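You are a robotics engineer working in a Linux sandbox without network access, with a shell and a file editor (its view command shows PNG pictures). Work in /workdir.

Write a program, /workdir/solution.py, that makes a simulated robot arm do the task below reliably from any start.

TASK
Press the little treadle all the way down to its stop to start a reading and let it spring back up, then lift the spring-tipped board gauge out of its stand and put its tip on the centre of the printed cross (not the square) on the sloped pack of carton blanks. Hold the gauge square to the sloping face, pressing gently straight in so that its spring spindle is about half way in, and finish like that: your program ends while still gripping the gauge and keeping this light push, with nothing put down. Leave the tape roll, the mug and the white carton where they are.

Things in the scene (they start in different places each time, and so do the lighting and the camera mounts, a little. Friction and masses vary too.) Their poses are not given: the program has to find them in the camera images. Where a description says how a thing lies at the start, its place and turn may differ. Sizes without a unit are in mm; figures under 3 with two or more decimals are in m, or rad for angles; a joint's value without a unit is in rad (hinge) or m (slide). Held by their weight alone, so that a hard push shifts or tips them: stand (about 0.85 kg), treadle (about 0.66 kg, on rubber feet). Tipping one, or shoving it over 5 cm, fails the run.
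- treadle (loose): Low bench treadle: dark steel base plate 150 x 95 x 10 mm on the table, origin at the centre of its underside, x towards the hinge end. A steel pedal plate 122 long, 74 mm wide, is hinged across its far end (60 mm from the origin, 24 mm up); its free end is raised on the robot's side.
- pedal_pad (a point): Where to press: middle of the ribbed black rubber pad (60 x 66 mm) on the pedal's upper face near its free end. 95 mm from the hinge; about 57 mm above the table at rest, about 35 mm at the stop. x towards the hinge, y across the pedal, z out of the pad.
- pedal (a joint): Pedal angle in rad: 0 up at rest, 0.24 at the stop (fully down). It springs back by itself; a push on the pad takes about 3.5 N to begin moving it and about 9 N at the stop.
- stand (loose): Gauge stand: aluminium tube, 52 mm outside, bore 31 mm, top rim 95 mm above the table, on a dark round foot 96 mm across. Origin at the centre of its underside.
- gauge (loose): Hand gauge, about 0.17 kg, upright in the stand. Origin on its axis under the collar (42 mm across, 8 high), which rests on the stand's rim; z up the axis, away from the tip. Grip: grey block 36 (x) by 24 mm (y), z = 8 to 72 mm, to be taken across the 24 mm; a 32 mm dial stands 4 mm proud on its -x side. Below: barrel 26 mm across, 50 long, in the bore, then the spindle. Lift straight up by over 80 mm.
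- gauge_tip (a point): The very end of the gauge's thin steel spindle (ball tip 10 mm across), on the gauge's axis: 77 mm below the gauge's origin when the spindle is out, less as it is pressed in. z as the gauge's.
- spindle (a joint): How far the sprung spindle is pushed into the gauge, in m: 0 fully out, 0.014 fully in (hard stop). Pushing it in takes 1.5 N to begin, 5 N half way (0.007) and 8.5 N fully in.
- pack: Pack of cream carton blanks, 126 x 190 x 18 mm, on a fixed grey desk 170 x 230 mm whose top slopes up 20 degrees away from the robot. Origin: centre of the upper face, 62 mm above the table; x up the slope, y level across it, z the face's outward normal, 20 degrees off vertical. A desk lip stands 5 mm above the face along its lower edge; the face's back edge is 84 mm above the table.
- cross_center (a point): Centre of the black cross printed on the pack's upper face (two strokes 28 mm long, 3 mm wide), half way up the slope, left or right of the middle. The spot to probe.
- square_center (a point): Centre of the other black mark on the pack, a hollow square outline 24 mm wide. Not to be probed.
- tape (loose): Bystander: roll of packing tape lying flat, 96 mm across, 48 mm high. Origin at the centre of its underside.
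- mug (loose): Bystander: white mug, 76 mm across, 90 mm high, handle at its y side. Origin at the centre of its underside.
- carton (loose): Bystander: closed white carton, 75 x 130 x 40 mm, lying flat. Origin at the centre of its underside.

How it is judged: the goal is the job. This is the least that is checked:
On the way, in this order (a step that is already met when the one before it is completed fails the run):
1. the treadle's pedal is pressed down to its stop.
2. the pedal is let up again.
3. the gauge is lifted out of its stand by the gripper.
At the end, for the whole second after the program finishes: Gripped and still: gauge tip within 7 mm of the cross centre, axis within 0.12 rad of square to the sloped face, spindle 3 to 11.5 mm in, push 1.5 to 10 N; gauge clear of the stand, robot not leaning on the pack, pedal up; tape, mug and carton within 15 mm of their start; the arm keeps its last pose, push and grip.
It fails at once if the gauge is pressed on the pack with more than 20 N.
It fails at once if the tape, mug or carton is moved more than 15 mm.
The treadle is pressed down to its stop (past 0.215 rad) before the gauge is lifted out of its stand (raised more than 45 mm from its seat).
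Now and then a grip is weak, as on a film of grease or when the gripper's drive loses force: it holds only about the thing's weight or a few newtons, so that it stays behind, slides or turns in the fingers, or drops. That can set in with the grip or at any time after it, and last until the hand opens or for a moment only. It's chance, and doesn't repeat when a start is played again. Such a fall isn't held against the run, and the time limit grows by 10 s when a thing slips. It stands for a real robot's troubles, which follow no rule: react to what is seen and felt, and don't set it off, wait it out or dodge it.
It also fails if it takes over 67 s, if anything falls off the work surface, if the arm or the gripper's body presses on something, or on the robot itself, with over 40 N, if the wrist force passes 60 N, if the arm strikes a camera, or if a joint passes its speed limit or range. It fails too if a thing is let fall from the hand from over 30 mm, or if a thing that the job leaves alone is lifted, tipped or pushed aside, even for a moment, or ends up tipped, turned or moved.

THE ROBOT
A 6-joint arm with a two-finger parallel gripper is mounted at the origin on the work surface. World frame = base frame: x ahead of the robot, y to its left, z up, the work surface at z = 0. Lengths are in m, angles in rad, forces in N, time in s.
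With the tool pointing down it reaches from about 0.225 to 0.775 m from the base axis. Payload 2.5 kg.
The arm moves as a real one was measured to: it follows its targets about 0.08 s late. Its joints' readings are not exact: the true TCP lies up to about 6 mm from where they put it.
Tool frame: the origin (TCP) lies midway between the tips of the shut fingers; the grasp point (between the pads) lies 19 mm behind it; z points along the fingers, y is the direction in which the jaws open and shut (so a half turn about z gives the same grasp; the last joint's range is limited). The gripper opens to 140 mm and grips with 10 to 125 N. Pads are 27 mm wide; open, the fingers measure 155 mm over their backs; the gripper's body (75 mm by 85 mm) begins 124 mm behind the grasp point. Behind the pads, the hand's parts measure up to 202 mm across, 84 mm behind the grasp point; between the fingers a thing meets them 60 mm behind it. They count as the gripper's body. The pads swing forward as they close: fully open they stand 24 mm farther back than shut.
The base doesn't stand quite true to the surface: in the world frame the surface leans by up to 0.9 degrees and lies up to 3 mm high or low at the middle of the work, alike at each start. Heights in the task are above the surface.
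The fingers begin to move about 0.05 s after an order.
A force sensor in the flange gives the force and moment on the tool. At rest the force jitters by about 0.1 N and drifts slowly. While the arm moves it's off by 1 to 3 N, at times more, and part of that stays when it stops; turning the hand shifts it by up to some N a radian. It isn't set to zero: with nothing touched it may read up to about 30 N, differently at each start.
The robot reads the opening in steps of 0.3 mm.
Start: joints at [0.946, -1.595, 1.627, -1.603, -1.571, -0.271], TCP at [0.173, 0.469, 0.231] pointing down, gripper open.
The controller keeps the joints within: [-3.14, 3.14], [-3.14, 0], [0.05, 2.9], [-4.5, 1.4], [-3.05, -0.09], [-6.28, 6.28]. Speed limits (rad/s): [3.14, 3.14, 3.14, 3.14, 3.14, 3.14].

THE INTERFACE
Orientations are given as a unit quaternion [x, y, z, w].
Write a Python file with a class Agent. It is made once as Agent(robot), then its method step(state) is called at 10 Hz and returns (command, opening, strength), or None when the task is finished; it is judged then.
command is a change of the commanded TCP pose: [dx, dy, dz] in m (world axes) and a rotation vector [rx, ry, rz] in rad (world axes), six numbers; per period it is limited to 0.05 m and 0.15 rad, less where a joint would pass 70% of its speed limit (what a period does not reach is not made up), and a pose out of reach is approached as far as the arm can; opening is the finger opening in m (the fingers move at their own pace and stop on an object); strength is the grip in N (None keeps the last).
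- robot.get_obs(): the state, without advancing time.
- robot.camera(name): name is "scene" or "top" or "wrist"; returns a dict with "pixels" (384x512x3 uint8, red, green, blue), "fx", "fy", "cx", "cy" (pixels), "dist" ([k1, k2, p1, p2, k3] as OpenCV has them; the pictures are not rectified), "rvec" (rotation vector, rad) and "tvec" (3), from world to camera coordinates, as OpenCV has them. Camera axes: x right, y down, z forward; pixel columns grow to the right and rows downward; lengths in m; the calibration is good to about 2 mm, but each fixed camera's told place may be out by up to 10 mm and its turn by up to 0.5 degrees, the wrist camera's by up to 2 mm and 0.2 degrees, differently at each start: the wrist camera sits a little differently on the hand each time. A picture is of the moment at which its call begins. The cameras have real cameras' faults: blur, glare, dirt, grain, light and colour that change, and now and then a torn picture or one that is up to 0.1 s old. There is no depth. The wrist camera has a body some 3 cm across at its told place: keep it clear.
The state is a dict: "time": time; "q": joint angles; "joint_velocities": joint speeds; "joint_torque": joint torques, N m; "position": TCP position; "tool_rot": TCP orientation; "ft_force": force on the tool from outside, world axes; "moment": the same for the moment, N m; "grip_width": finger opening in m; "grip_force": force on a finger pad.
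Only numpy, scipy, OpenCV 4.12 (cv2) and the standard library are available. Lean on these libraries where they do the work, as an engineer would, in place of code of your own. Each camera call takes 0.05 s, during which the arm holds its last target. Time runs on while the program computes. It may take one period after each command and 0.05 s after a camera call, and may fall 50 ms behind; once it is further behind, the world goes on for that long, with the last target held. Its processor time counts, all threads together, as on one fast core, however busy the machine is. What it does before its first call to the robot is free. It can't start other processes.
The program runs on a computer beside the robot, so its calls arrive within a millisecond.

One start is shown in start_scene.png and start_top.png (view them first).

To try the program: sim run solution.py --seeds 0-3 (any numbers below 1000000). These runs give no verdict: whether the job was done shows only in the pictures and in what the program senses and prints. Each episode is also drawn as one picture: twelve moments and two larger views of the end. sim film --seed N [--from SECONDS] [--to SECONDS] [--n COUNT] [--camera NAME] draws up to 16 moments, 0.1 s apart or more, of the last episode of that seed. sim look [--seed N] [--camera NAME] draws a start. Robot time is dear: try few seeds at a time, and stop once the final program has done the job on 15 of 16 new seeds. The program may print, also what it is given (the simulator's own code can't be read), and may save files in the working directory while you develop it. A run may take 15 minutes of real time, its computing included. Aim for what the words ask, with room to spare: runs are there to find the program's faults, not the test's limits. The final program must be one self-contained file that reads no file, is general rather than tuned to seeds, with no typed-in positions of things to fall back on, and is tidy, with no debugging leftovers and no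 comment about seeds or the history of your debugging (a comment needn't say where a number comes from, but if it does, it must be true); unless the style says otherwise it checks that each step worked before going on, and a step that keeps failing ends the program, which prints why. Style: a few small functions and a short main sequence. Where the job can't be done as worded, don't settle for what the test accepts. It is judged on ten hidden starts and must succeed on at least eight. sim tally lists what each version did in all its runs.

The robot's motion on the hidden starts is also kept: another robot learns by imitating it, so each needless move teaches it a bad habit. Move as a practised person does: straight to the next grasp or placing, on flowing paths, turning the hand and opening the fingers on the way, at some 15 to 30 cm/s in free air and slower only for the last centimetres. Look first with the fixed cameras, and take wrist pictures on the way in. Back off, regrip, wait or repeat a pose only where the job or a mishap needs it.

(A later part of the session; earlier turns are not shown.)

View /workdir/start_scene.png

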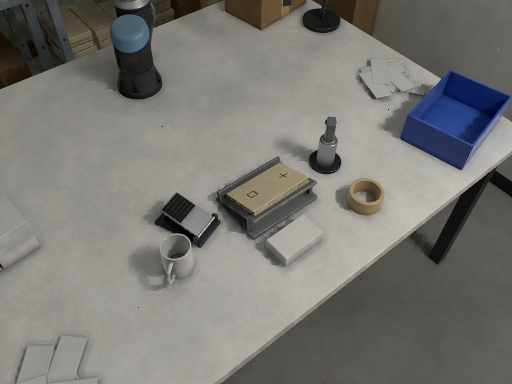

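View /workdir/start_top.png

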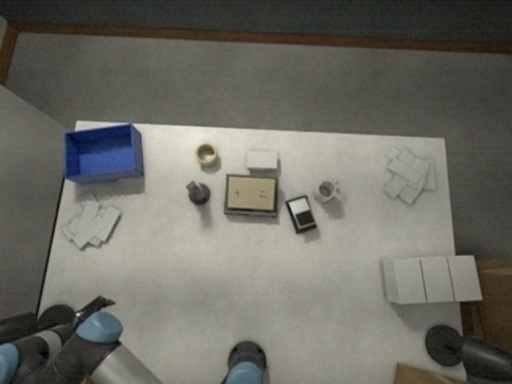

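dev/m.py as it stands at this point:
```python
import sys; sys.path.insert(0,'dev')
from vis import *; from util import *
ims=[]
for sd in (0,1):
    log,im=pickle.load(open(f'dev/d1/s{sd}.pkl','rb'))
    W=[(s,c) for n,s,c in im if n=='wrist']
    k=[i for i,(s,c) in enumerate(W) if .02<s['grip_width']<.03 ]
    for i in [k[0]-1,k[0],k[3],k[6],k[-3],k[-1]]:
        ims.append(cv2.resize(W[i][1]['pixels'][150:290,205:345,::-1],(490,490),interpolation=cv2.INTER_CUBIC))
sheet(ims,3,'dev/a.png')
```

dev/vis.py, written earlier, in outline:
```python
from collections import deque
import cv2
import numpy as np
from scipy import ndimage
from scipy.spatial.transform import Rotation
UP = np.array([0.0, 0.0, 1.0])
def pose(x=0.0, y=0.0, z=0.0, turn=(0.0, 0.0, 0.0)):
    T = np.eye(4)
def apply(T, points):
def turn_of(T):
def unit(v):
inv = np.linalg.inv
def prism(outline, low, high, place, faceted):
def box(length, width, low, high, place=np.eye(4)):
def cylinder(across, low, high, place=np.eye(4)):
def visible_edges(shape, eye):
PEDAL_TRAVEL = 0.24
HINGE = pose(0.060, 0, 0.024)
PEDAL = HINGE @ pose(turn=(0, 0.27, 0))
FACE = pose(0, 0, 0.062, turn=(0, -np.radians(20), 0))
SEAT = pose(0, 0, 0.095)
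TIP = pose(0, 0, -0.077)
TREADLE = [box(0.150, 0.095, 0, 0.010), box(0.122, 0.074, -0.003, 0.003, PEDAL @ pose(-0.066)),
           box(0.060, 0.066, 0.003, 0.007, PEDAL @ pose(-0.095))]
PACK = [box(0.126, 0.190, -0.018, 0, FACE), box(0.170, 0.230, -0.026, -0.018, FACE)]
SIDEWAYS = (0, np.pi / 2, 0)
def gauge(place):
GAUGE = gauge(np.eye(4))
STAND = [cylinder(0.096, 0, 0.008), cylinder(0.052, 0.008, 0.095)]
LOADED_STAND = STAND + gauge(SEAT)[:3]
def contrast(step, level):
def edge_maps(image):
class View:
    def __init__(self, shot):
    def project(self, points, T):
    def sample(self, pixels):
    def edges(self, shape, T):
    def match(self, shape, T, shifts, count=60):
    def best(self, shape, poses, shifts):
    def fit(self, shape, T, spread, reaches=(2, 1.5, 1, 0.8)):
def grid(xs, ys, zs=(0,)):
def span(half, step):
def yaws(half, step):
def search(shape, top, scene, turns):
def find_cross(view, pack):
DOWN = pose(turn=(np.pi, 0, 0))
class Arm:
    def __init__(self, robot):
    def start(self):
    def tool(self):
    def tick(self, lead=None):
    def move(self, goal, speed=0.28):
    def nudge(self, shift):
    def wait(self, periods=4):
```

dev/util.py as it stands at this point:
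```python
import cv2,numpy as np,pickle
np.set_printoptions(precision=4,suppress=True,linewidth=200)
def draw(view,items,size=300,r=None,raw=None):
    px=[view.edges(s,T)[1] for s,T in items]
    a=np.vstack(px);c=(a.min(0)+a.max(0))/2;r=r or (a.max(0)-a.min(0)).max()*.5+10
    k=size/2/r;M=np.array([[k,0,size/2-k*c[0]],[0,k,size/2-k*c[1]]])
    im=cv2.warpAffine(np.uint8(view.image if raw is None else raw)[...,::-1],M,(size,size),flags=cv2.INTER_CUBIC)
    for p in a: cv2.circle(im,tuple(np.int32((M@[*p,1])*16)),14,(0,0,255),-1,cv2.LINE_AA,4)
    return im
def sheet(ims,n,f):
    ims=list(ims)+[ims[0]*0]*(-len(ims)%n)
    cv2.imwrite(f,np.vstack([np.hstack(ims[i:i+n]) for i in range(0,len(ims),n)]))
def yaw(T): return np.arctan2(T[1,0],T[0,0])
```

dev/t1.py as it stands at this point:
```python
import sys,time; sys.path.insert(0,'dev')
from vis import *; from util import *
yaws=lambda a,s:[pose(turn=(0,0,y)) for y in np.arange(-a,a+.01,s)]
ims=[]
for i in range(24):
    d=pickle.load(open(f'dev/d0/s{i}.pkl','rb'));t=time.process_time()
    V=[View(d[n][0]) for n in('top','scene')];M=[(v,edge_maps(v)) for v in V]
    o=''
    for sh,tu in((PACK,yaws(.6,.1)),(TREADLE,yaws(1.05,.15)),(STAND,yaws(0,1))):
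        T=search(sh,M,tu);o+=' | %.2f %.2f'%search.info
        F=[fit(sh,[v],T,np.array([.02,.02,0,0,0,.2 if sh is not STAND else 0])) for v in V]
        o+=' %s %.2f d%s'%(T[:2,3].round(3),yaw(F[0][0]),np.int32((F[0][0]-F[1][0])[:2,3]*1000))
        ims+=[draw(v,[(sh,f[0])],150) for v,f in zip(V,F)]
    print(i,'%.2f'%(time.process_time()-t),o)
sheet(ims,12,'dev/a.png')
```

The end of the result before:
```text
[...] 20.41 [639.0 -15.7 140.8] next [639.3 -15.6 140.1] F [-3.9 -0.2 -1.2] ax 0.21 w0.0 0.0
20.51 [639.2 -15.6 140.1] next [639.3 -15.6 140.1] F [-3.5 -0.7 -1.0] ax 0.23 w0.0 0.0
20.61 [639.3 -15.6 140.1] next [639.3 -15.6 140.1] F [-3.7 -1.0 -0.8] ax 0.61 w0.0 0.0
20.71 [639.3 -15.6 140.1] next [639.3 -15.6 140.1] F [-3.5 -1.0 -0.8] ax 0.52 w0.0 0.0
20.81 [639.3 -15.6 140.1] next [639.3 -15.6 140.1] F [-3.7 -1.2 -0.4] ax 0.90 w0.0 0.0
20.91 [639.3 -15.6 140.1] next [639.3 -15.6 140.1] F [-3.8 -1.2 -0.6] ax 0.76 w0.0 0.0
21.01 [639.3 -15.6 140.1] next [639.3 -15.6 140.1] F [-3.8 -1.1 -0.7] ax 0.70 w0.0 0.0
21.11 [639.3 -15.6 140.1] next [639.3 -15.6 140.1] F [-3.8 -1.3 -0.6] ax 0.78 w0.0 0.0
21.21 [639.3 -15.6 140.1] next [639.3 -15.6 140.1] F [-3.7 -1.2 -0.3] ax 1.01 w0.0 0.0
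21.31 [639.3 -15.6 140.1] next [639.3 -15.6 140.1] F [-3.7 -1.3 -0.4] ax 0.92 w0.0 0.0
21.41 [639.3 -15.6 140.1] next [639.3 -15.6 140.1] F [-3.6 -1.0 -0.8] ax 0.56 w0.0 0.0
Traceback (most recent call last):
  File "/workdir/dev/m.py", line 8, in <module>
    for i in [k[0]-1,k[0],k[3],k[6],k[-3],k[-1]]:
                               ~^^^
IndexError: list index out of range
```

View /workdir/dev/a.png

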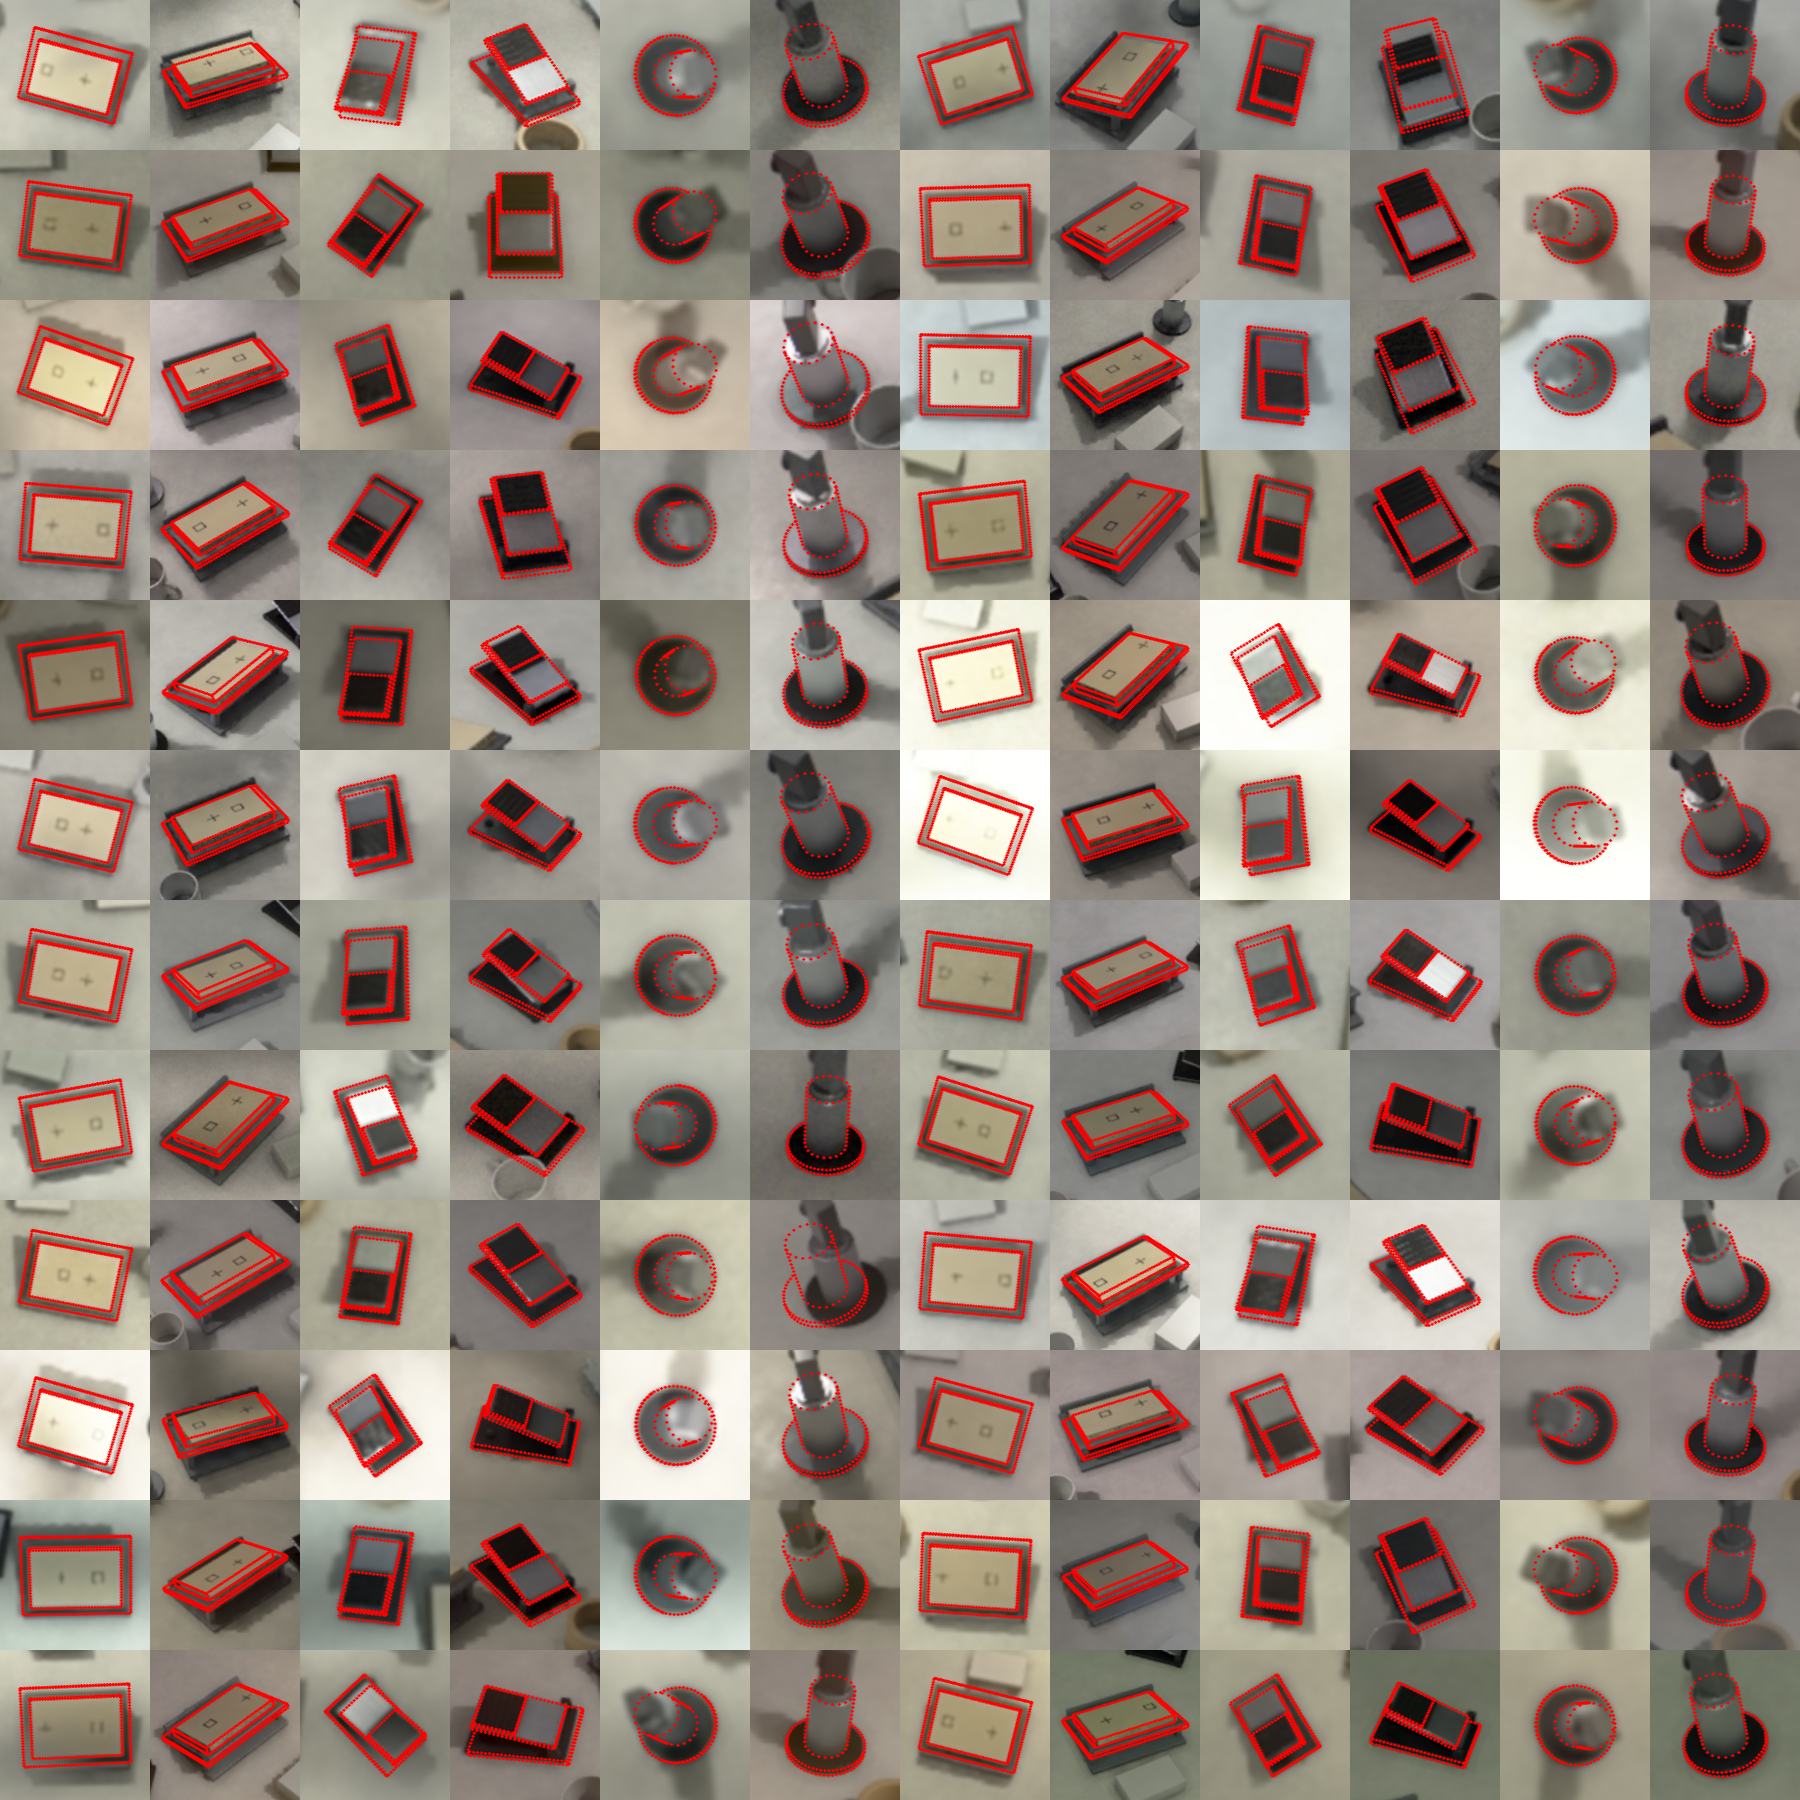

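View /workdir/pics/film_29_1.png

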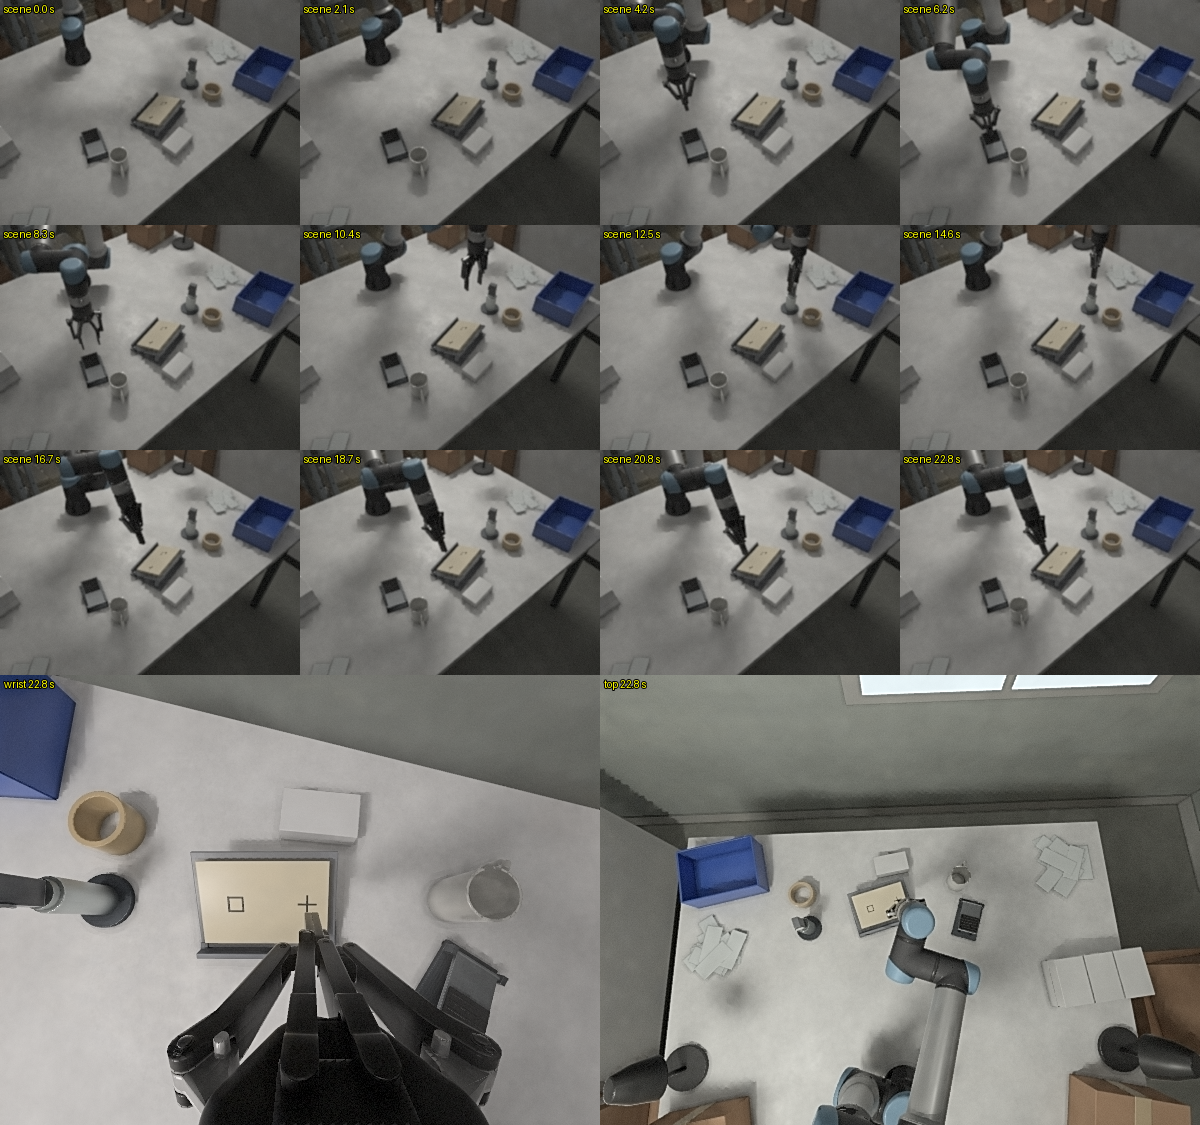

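```bash
cd /workdir; sed -i "s/for i in \[k.*/for i in ([k[0]-1,k[0],k[3],k[6],k[9],k[-4],k[-3],k[-1]] if sd==0 else [k[0]-1,k[0],k[1],k[2]]):/; s/sheet(ims,3/sheet(ims,4/; s/490,490/420,420/" dev/m.py; python3 dev/m.py && echo ok
```

View /workdir/dev/a.png

```text
ok
```

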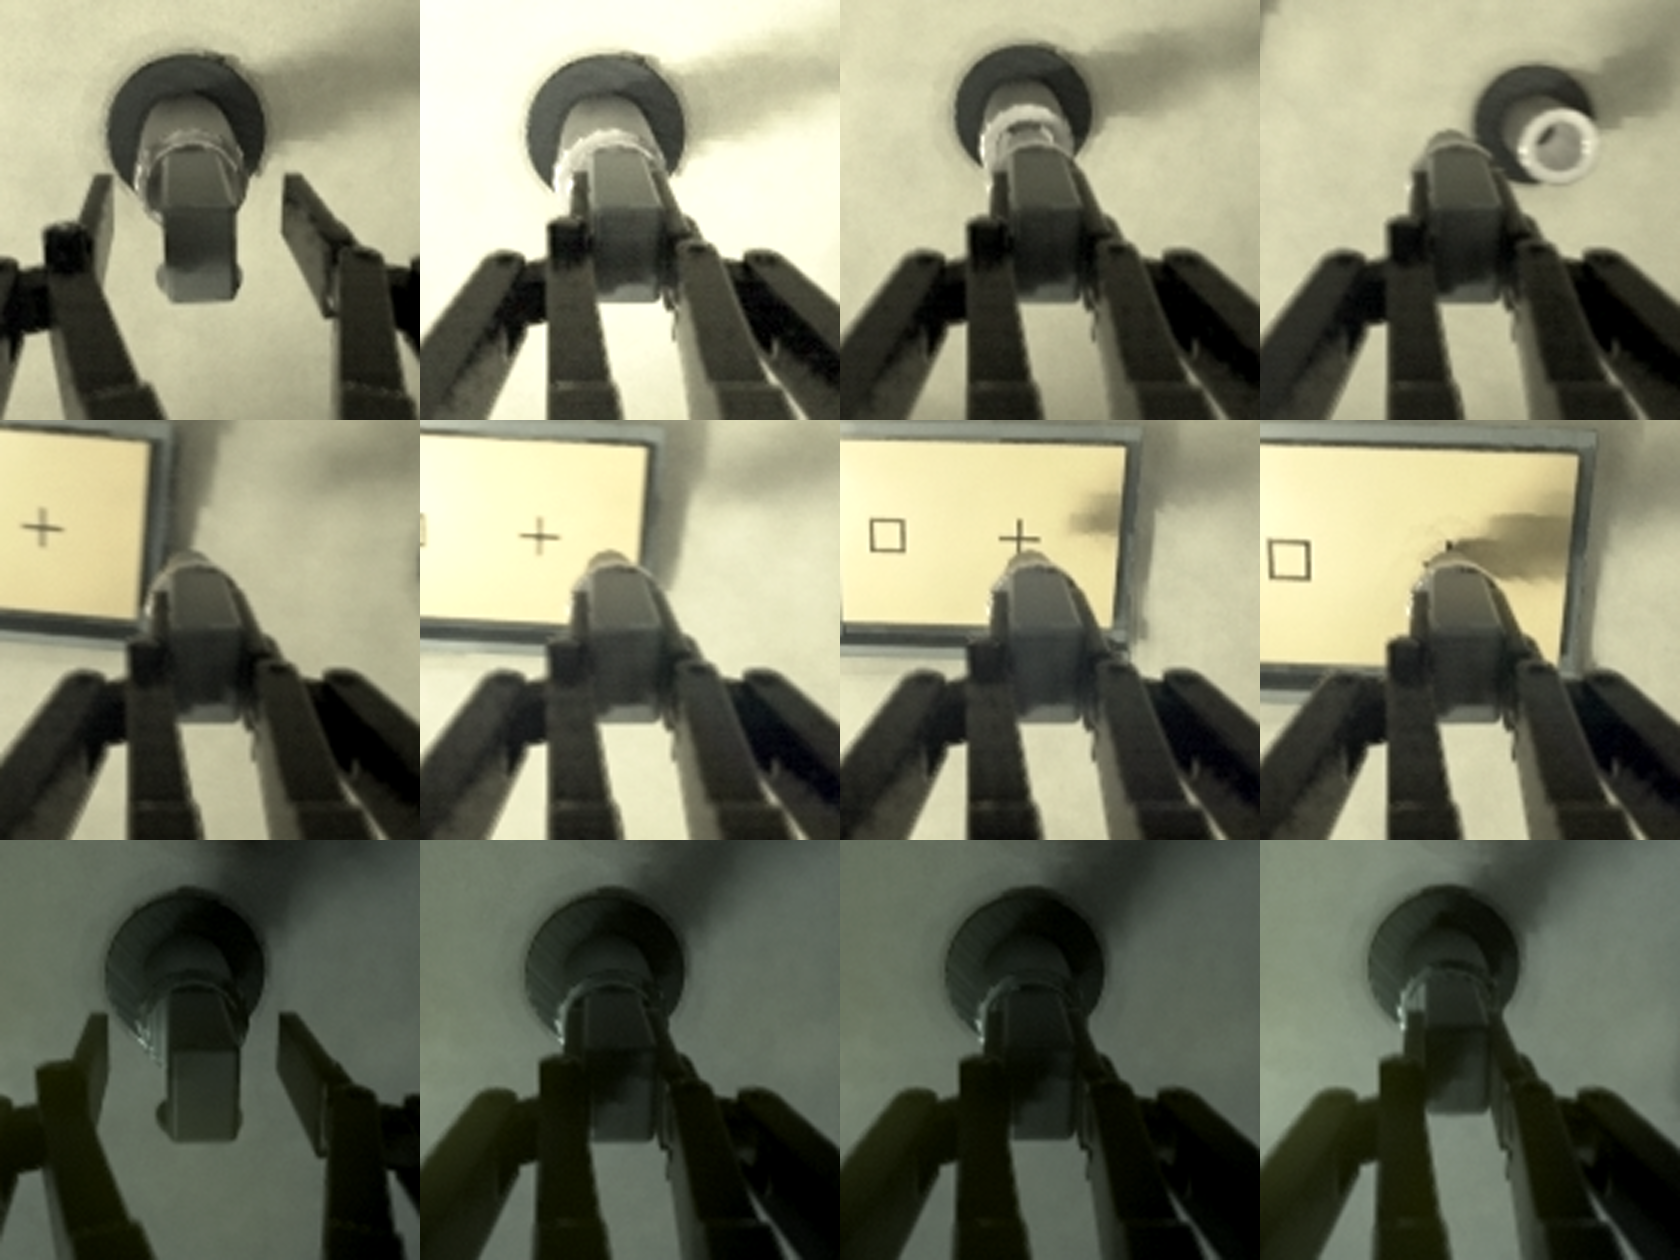

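```bash
cd /workdir; cat > dev/m.py <<'E'
import sys; sys.path.insert(0,'dev')
from vis import *; from util import *
ims=[]
log,im=pickle.load(open(f'dev/d1/s0.pkl','rb'))
W=[(s,c) for n,s,c in im if n=='wrist']
def near(t): return min(W,key=lambda w:abs(w[0]['time']-t))
for t,sh,T in [(2.7,TREADLE,pose(.547,.402,0,(0,0,-.158))),(6.3,TREADLE,pose(.547,.402,0,(0,0,-.158))),(7.0,TREADLE,pose(.547,.402,0,(0,0,-.158))),
  (8.,PACK,pose(.546,.066,0,(0,0,-.27))),(9,PACK,pose(.546,.066,0,(0,0,-.27))),(15,PACK,pose(.546,.066,0,(0,0,-.27))),
  (8.6,LOADED_STAND,pose(.443,-.286,0)),(9.8,LOADED_STAND,pose(.443,-.286,0)),(11.5,LOADED_STAND,pose(.443,-.286,0))]:
    s,c=near(t);v=View(c);T=v.best(sh,[T],grid(span(.027,.003),span(.027,.003)));T,q=v.fit(sh,T,[.01,.01,.005,0,0,.2]);print(T[:3,3],yaw(T),q)
    ims.append(draw(v,[(sh,T)],560,raw=c['pixels']))
sheet(ims,3,'dev/a.png')
for i in range(24):
    d=pickle.load(open(f'dev/d0/s{i}.pkl','rb'))
    V=[View(d[n][0]) for n in('top','scene')]
    T,q=search(STAND,*V,yaws(0,1))
    ys=span(3.1,.1)
    sc=[np.array([v.match(LOADED_STAND,T@pose(turn=y*UP),grid(span(.027,.003),span(.027,.003)),120).max() for y in ys]) for v in V]
    print(i,T[:2,3],'radial %.2f'%np.arctan2(T[1,3],T[0,3]),ys[sc[0].argmax()].round(2),ys[sc[1].argmax()].round(2),ys[(sc[0]+sc[1]).argmax()].round(2))
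E
python3 dev/m.py
```

View /workdir/dev/a.png

```text
[ 0.5474  0.4026 -0.0008] -0.1579408587284769 0.5903649314157571
[ 0.5467  0.4018 -0.0018] -0.15812904170075026 0.5097357541360314
[ 0.5437  0.4023 -0.0029] -0.15925827472686474 0.47252940238732644
[0.5462 0.0663 0.0052] -0.27349182973612624 0.3028598192798598
[ 0.5388  0.0737 -0.009 ] -0.2726694892179487 0.28691229350432496
[0.5452 0.0664 0.0034] -0.2676672958153994 0.3983620567506308
[ 0.4464 -0.2866 -0.0023] 0.08079156944612219 0.4530273930198403
[ 0.4433 -0.2864  0.0023] 0.03351087288995829 0.5807062340558358
[ 0.4423 -0.2861  0.0021] -0.017512288434186802 0.5463748499700846
0 [ 0.442 -0.282] radial -0.57 0.1 0.0 0.1
1 [0.568 0.354] radial 0.56 -2.9 -2.5 -2.5
2 [ 0.592 -0.372] radial -0.56 0.5 1.2 0.5
3 [0.544 0.378] radial 0.61 2.7 0.0 0.1
4 [ 0.598 -0.354] radial -0.53 -2.6 -0.5 -0.5
5 [0.586 0.264] radial 0.42 2.7 -0.9 -0.8
6 [ 0.454 -0.216] radial -0.44 -3.1 0.1 0.1
7 [0.418 0.216] radial 0.48 0.4 0.6 0.6
8 [ 0.55  -0.186] radial -0.33 -0.2 -0.4 -0.2
9 [ 0.622 -0.324] radial -0.48 -2.6 0.2 0.2
10 [ 0.502 -0.378] radial -0.65 0.2 0.4 0.3
11 [ 0.46  -0.366] radial -0.67 0.0 0.2 0.2
12 [ 0.424 -0.258] radial -0.55 0.9 -1.9 0.9
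13 [ 0.514 -0.24 ] radial -0.44 -2.9 0.0 0.0
14 [0.418 0.27 ] radial 0.57 -3.0 -0.1 -0.1
15 [ 0.538 -0.27 ] radial -0.47 -2.6 0.5 0.5
16 [ 0.424 -0.246] radial -0.53 -3.1 0.0 0.0
17 [ 0.436 -0.33 ] radial -0.65 0.0 -0.5 -0.5
18 [ 0.532 -0.234] radial -0.41 0.5 -0.4 -0.4
19 [0.598 0.33 ] radial 0.50 2.7 0.0 0.0
20 [ 0.418 -0.3  ] radial -0.62 -0.7 -0.7 -0.7
21 [0.61 0.36] radial 0.53 -0.7 -0.6 -0.6
22 [0.562 0.342] radial 0.55 -2.6 -2.5 -2.5
23 [ 0.424 -0.234] radial -0.50 -2.8 0.4 0.4
```

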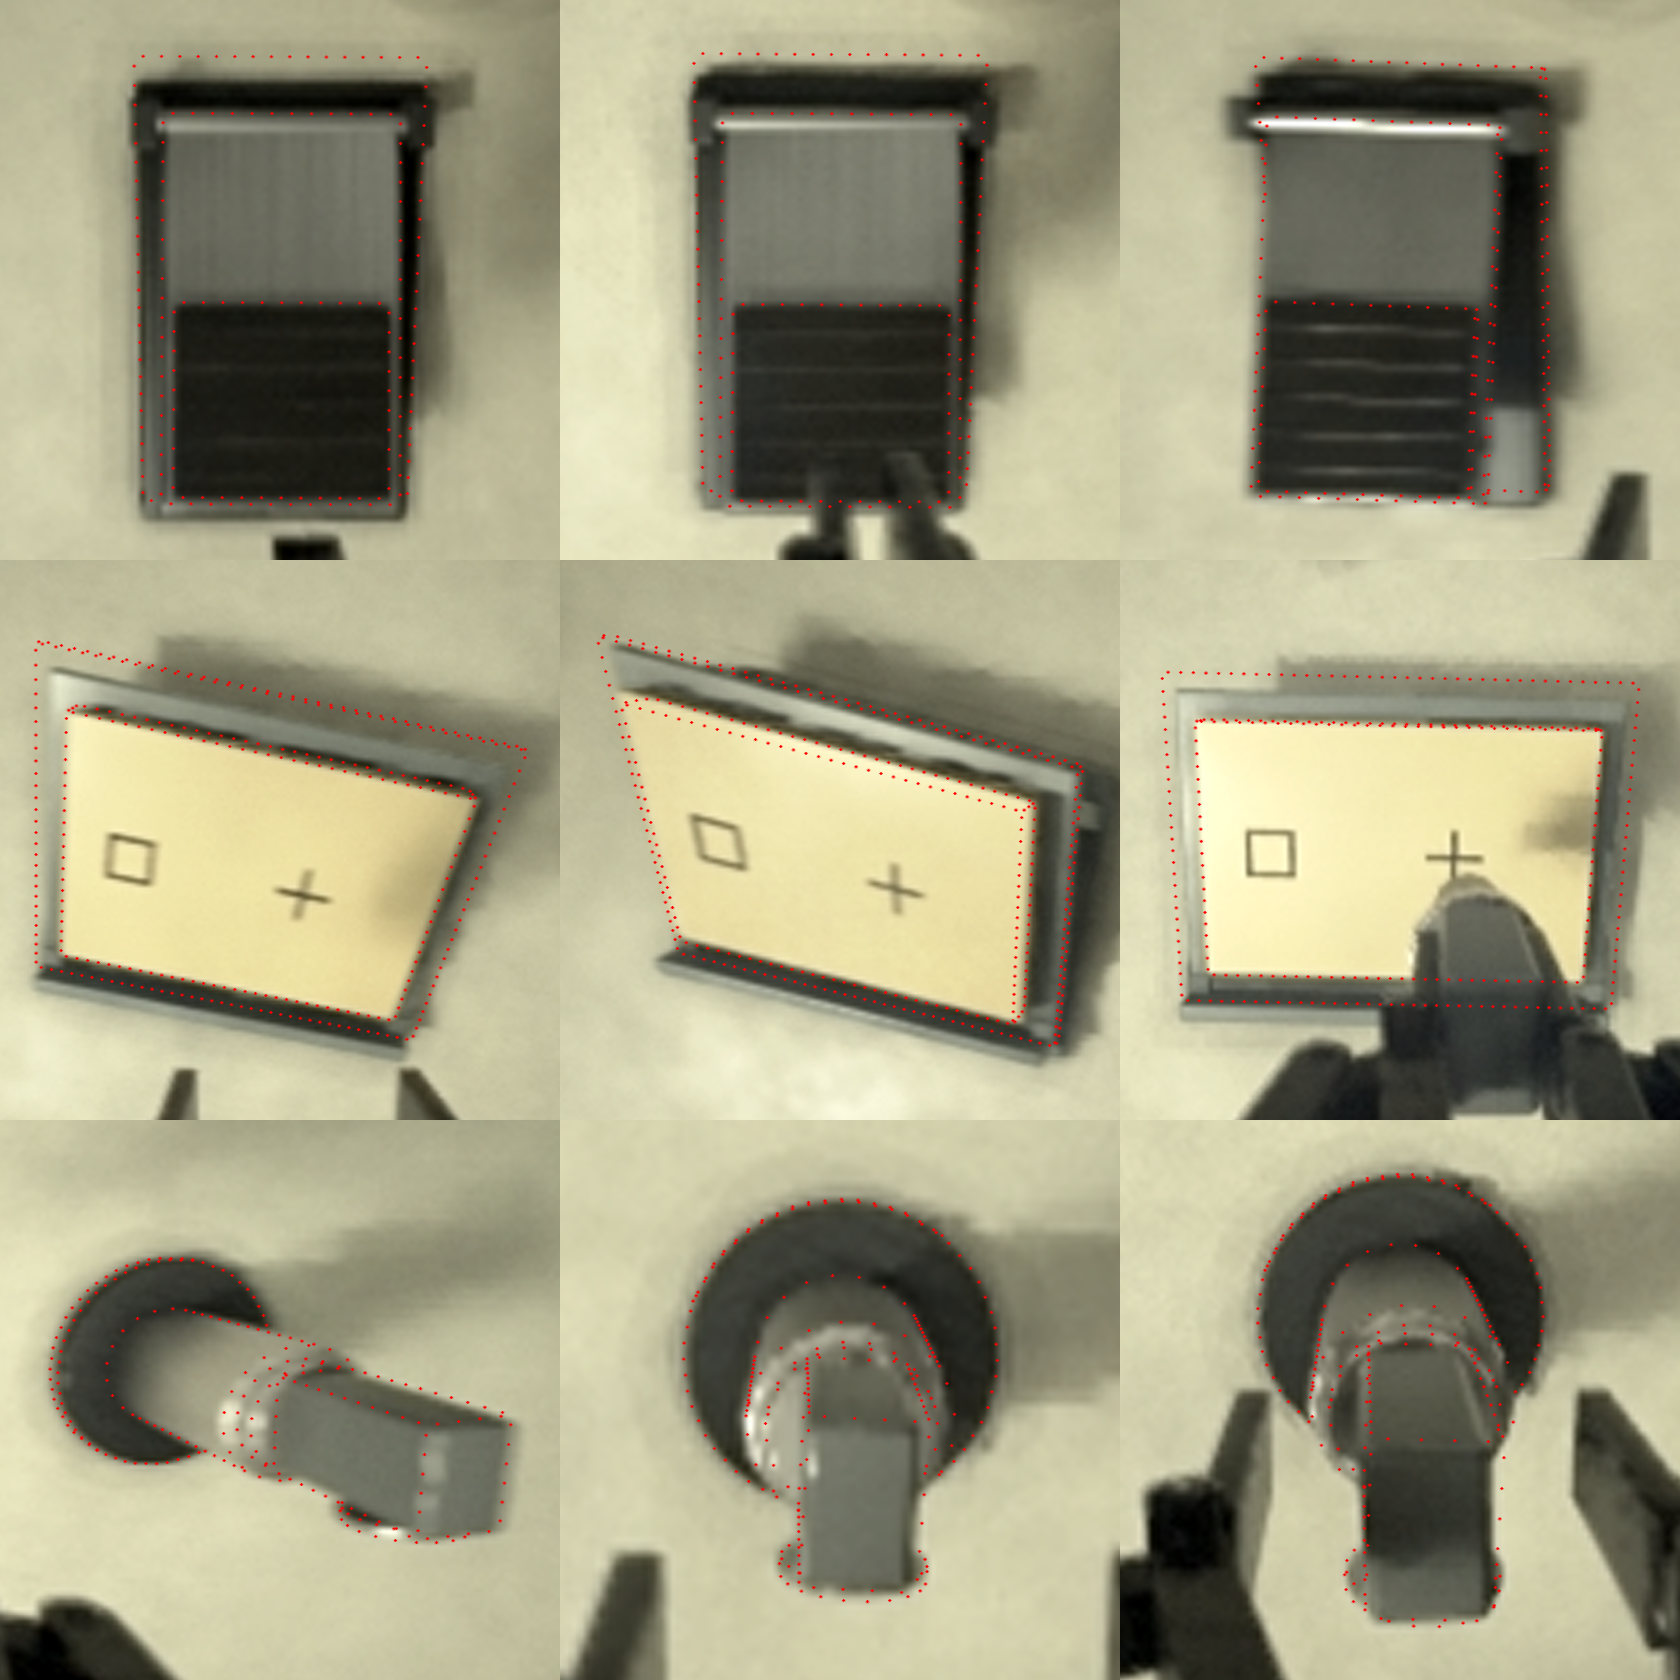

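```bash
cd /workdir; cat > dev/m.py <<'E'
import sys; sys.path.insert(0,'dev')
from vis import *; from util import *
ims=[]
log,im=pickle.load(open(f'dev/d1/s0.pkl','rb'))
W=[(s,c) for n,s,c in im if n=='wrist']
def near(t): return min(W,key=lambda w:abs(w[0]['time']-t))
def rect(v,T,z,half,c):
    xs=-np.linspace(-half,half,521)
    r=cv2.remap(c['pixels'],np.float32(v.project(grid(xs,xs,[z]),T).reshape(521,521,2)),None,cv2.INTER_CUBIC)[...,::-1].copy()
    for k in range(-13,14):
        p=int(round(260-k*.01/half*260))
        for q in (130,260,390):
            cv2.line(r,(p,q-3-4*(k%5==0)),(p,q+3),(0,0,255));cv2.line(r,(q-3-4*(k%5==0),p),(q+3,p),(0,0,255))
    return r
F=[box(.126,.19,-.0005,0,FACE)]
for t in (8,15,9):
    s,c=near(t);v=View(c);T=pose(.546,.066,0.003,(0,0,-.27));T,q=v.fit(F,T,[.01,.01,.005,0,0,.2]);print(T[:3,3],yaw(T),q)
    ims+=[rect(v,T@FACE,-.018,.13,c),rect(v,T@FACE,.005,.13,c)]
B=TREADLE[:1]
for t in (2.7,6.3,7):
    s,c=near(t);v=View(c);T=pose(.541,.403,0.00,(0,0,-.158));T,q=v.fit(B,T,[.01,.01,.0001,0,0,.2]);print(T[:3,3],yaw(T),q)
    ims+=[rect(v,T@PEDAL@pose(-.06),.005,.13*2/3,c)]
sheet([ims[i] for i in (0,2,4,1,3,5,6,7,8)],3,'dev/a.png')
E
python3 dev/m.py
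```

View /workdir/dev/a.png

```text
[0.5464 0.0664 0.0058] -0.27276034255672166 0.7230165258984235
[0.5456 0.0663 0.004 ] -0.2686586098180143 0.6760793845719283
[0.5418 0.0629 0.0046] -0.2732303735663556 0.7224955239439212
[ 0.5401  0.4039 -0.    ] -0.15856894933713883 0.7527146483422198
[0.5433 0.4027 0.    ] -0.1612455122885335 0.6224893791686418
[ 0.5407  0.4019 -0.    ] -0.1401642797778534 0.3928548621613306
```

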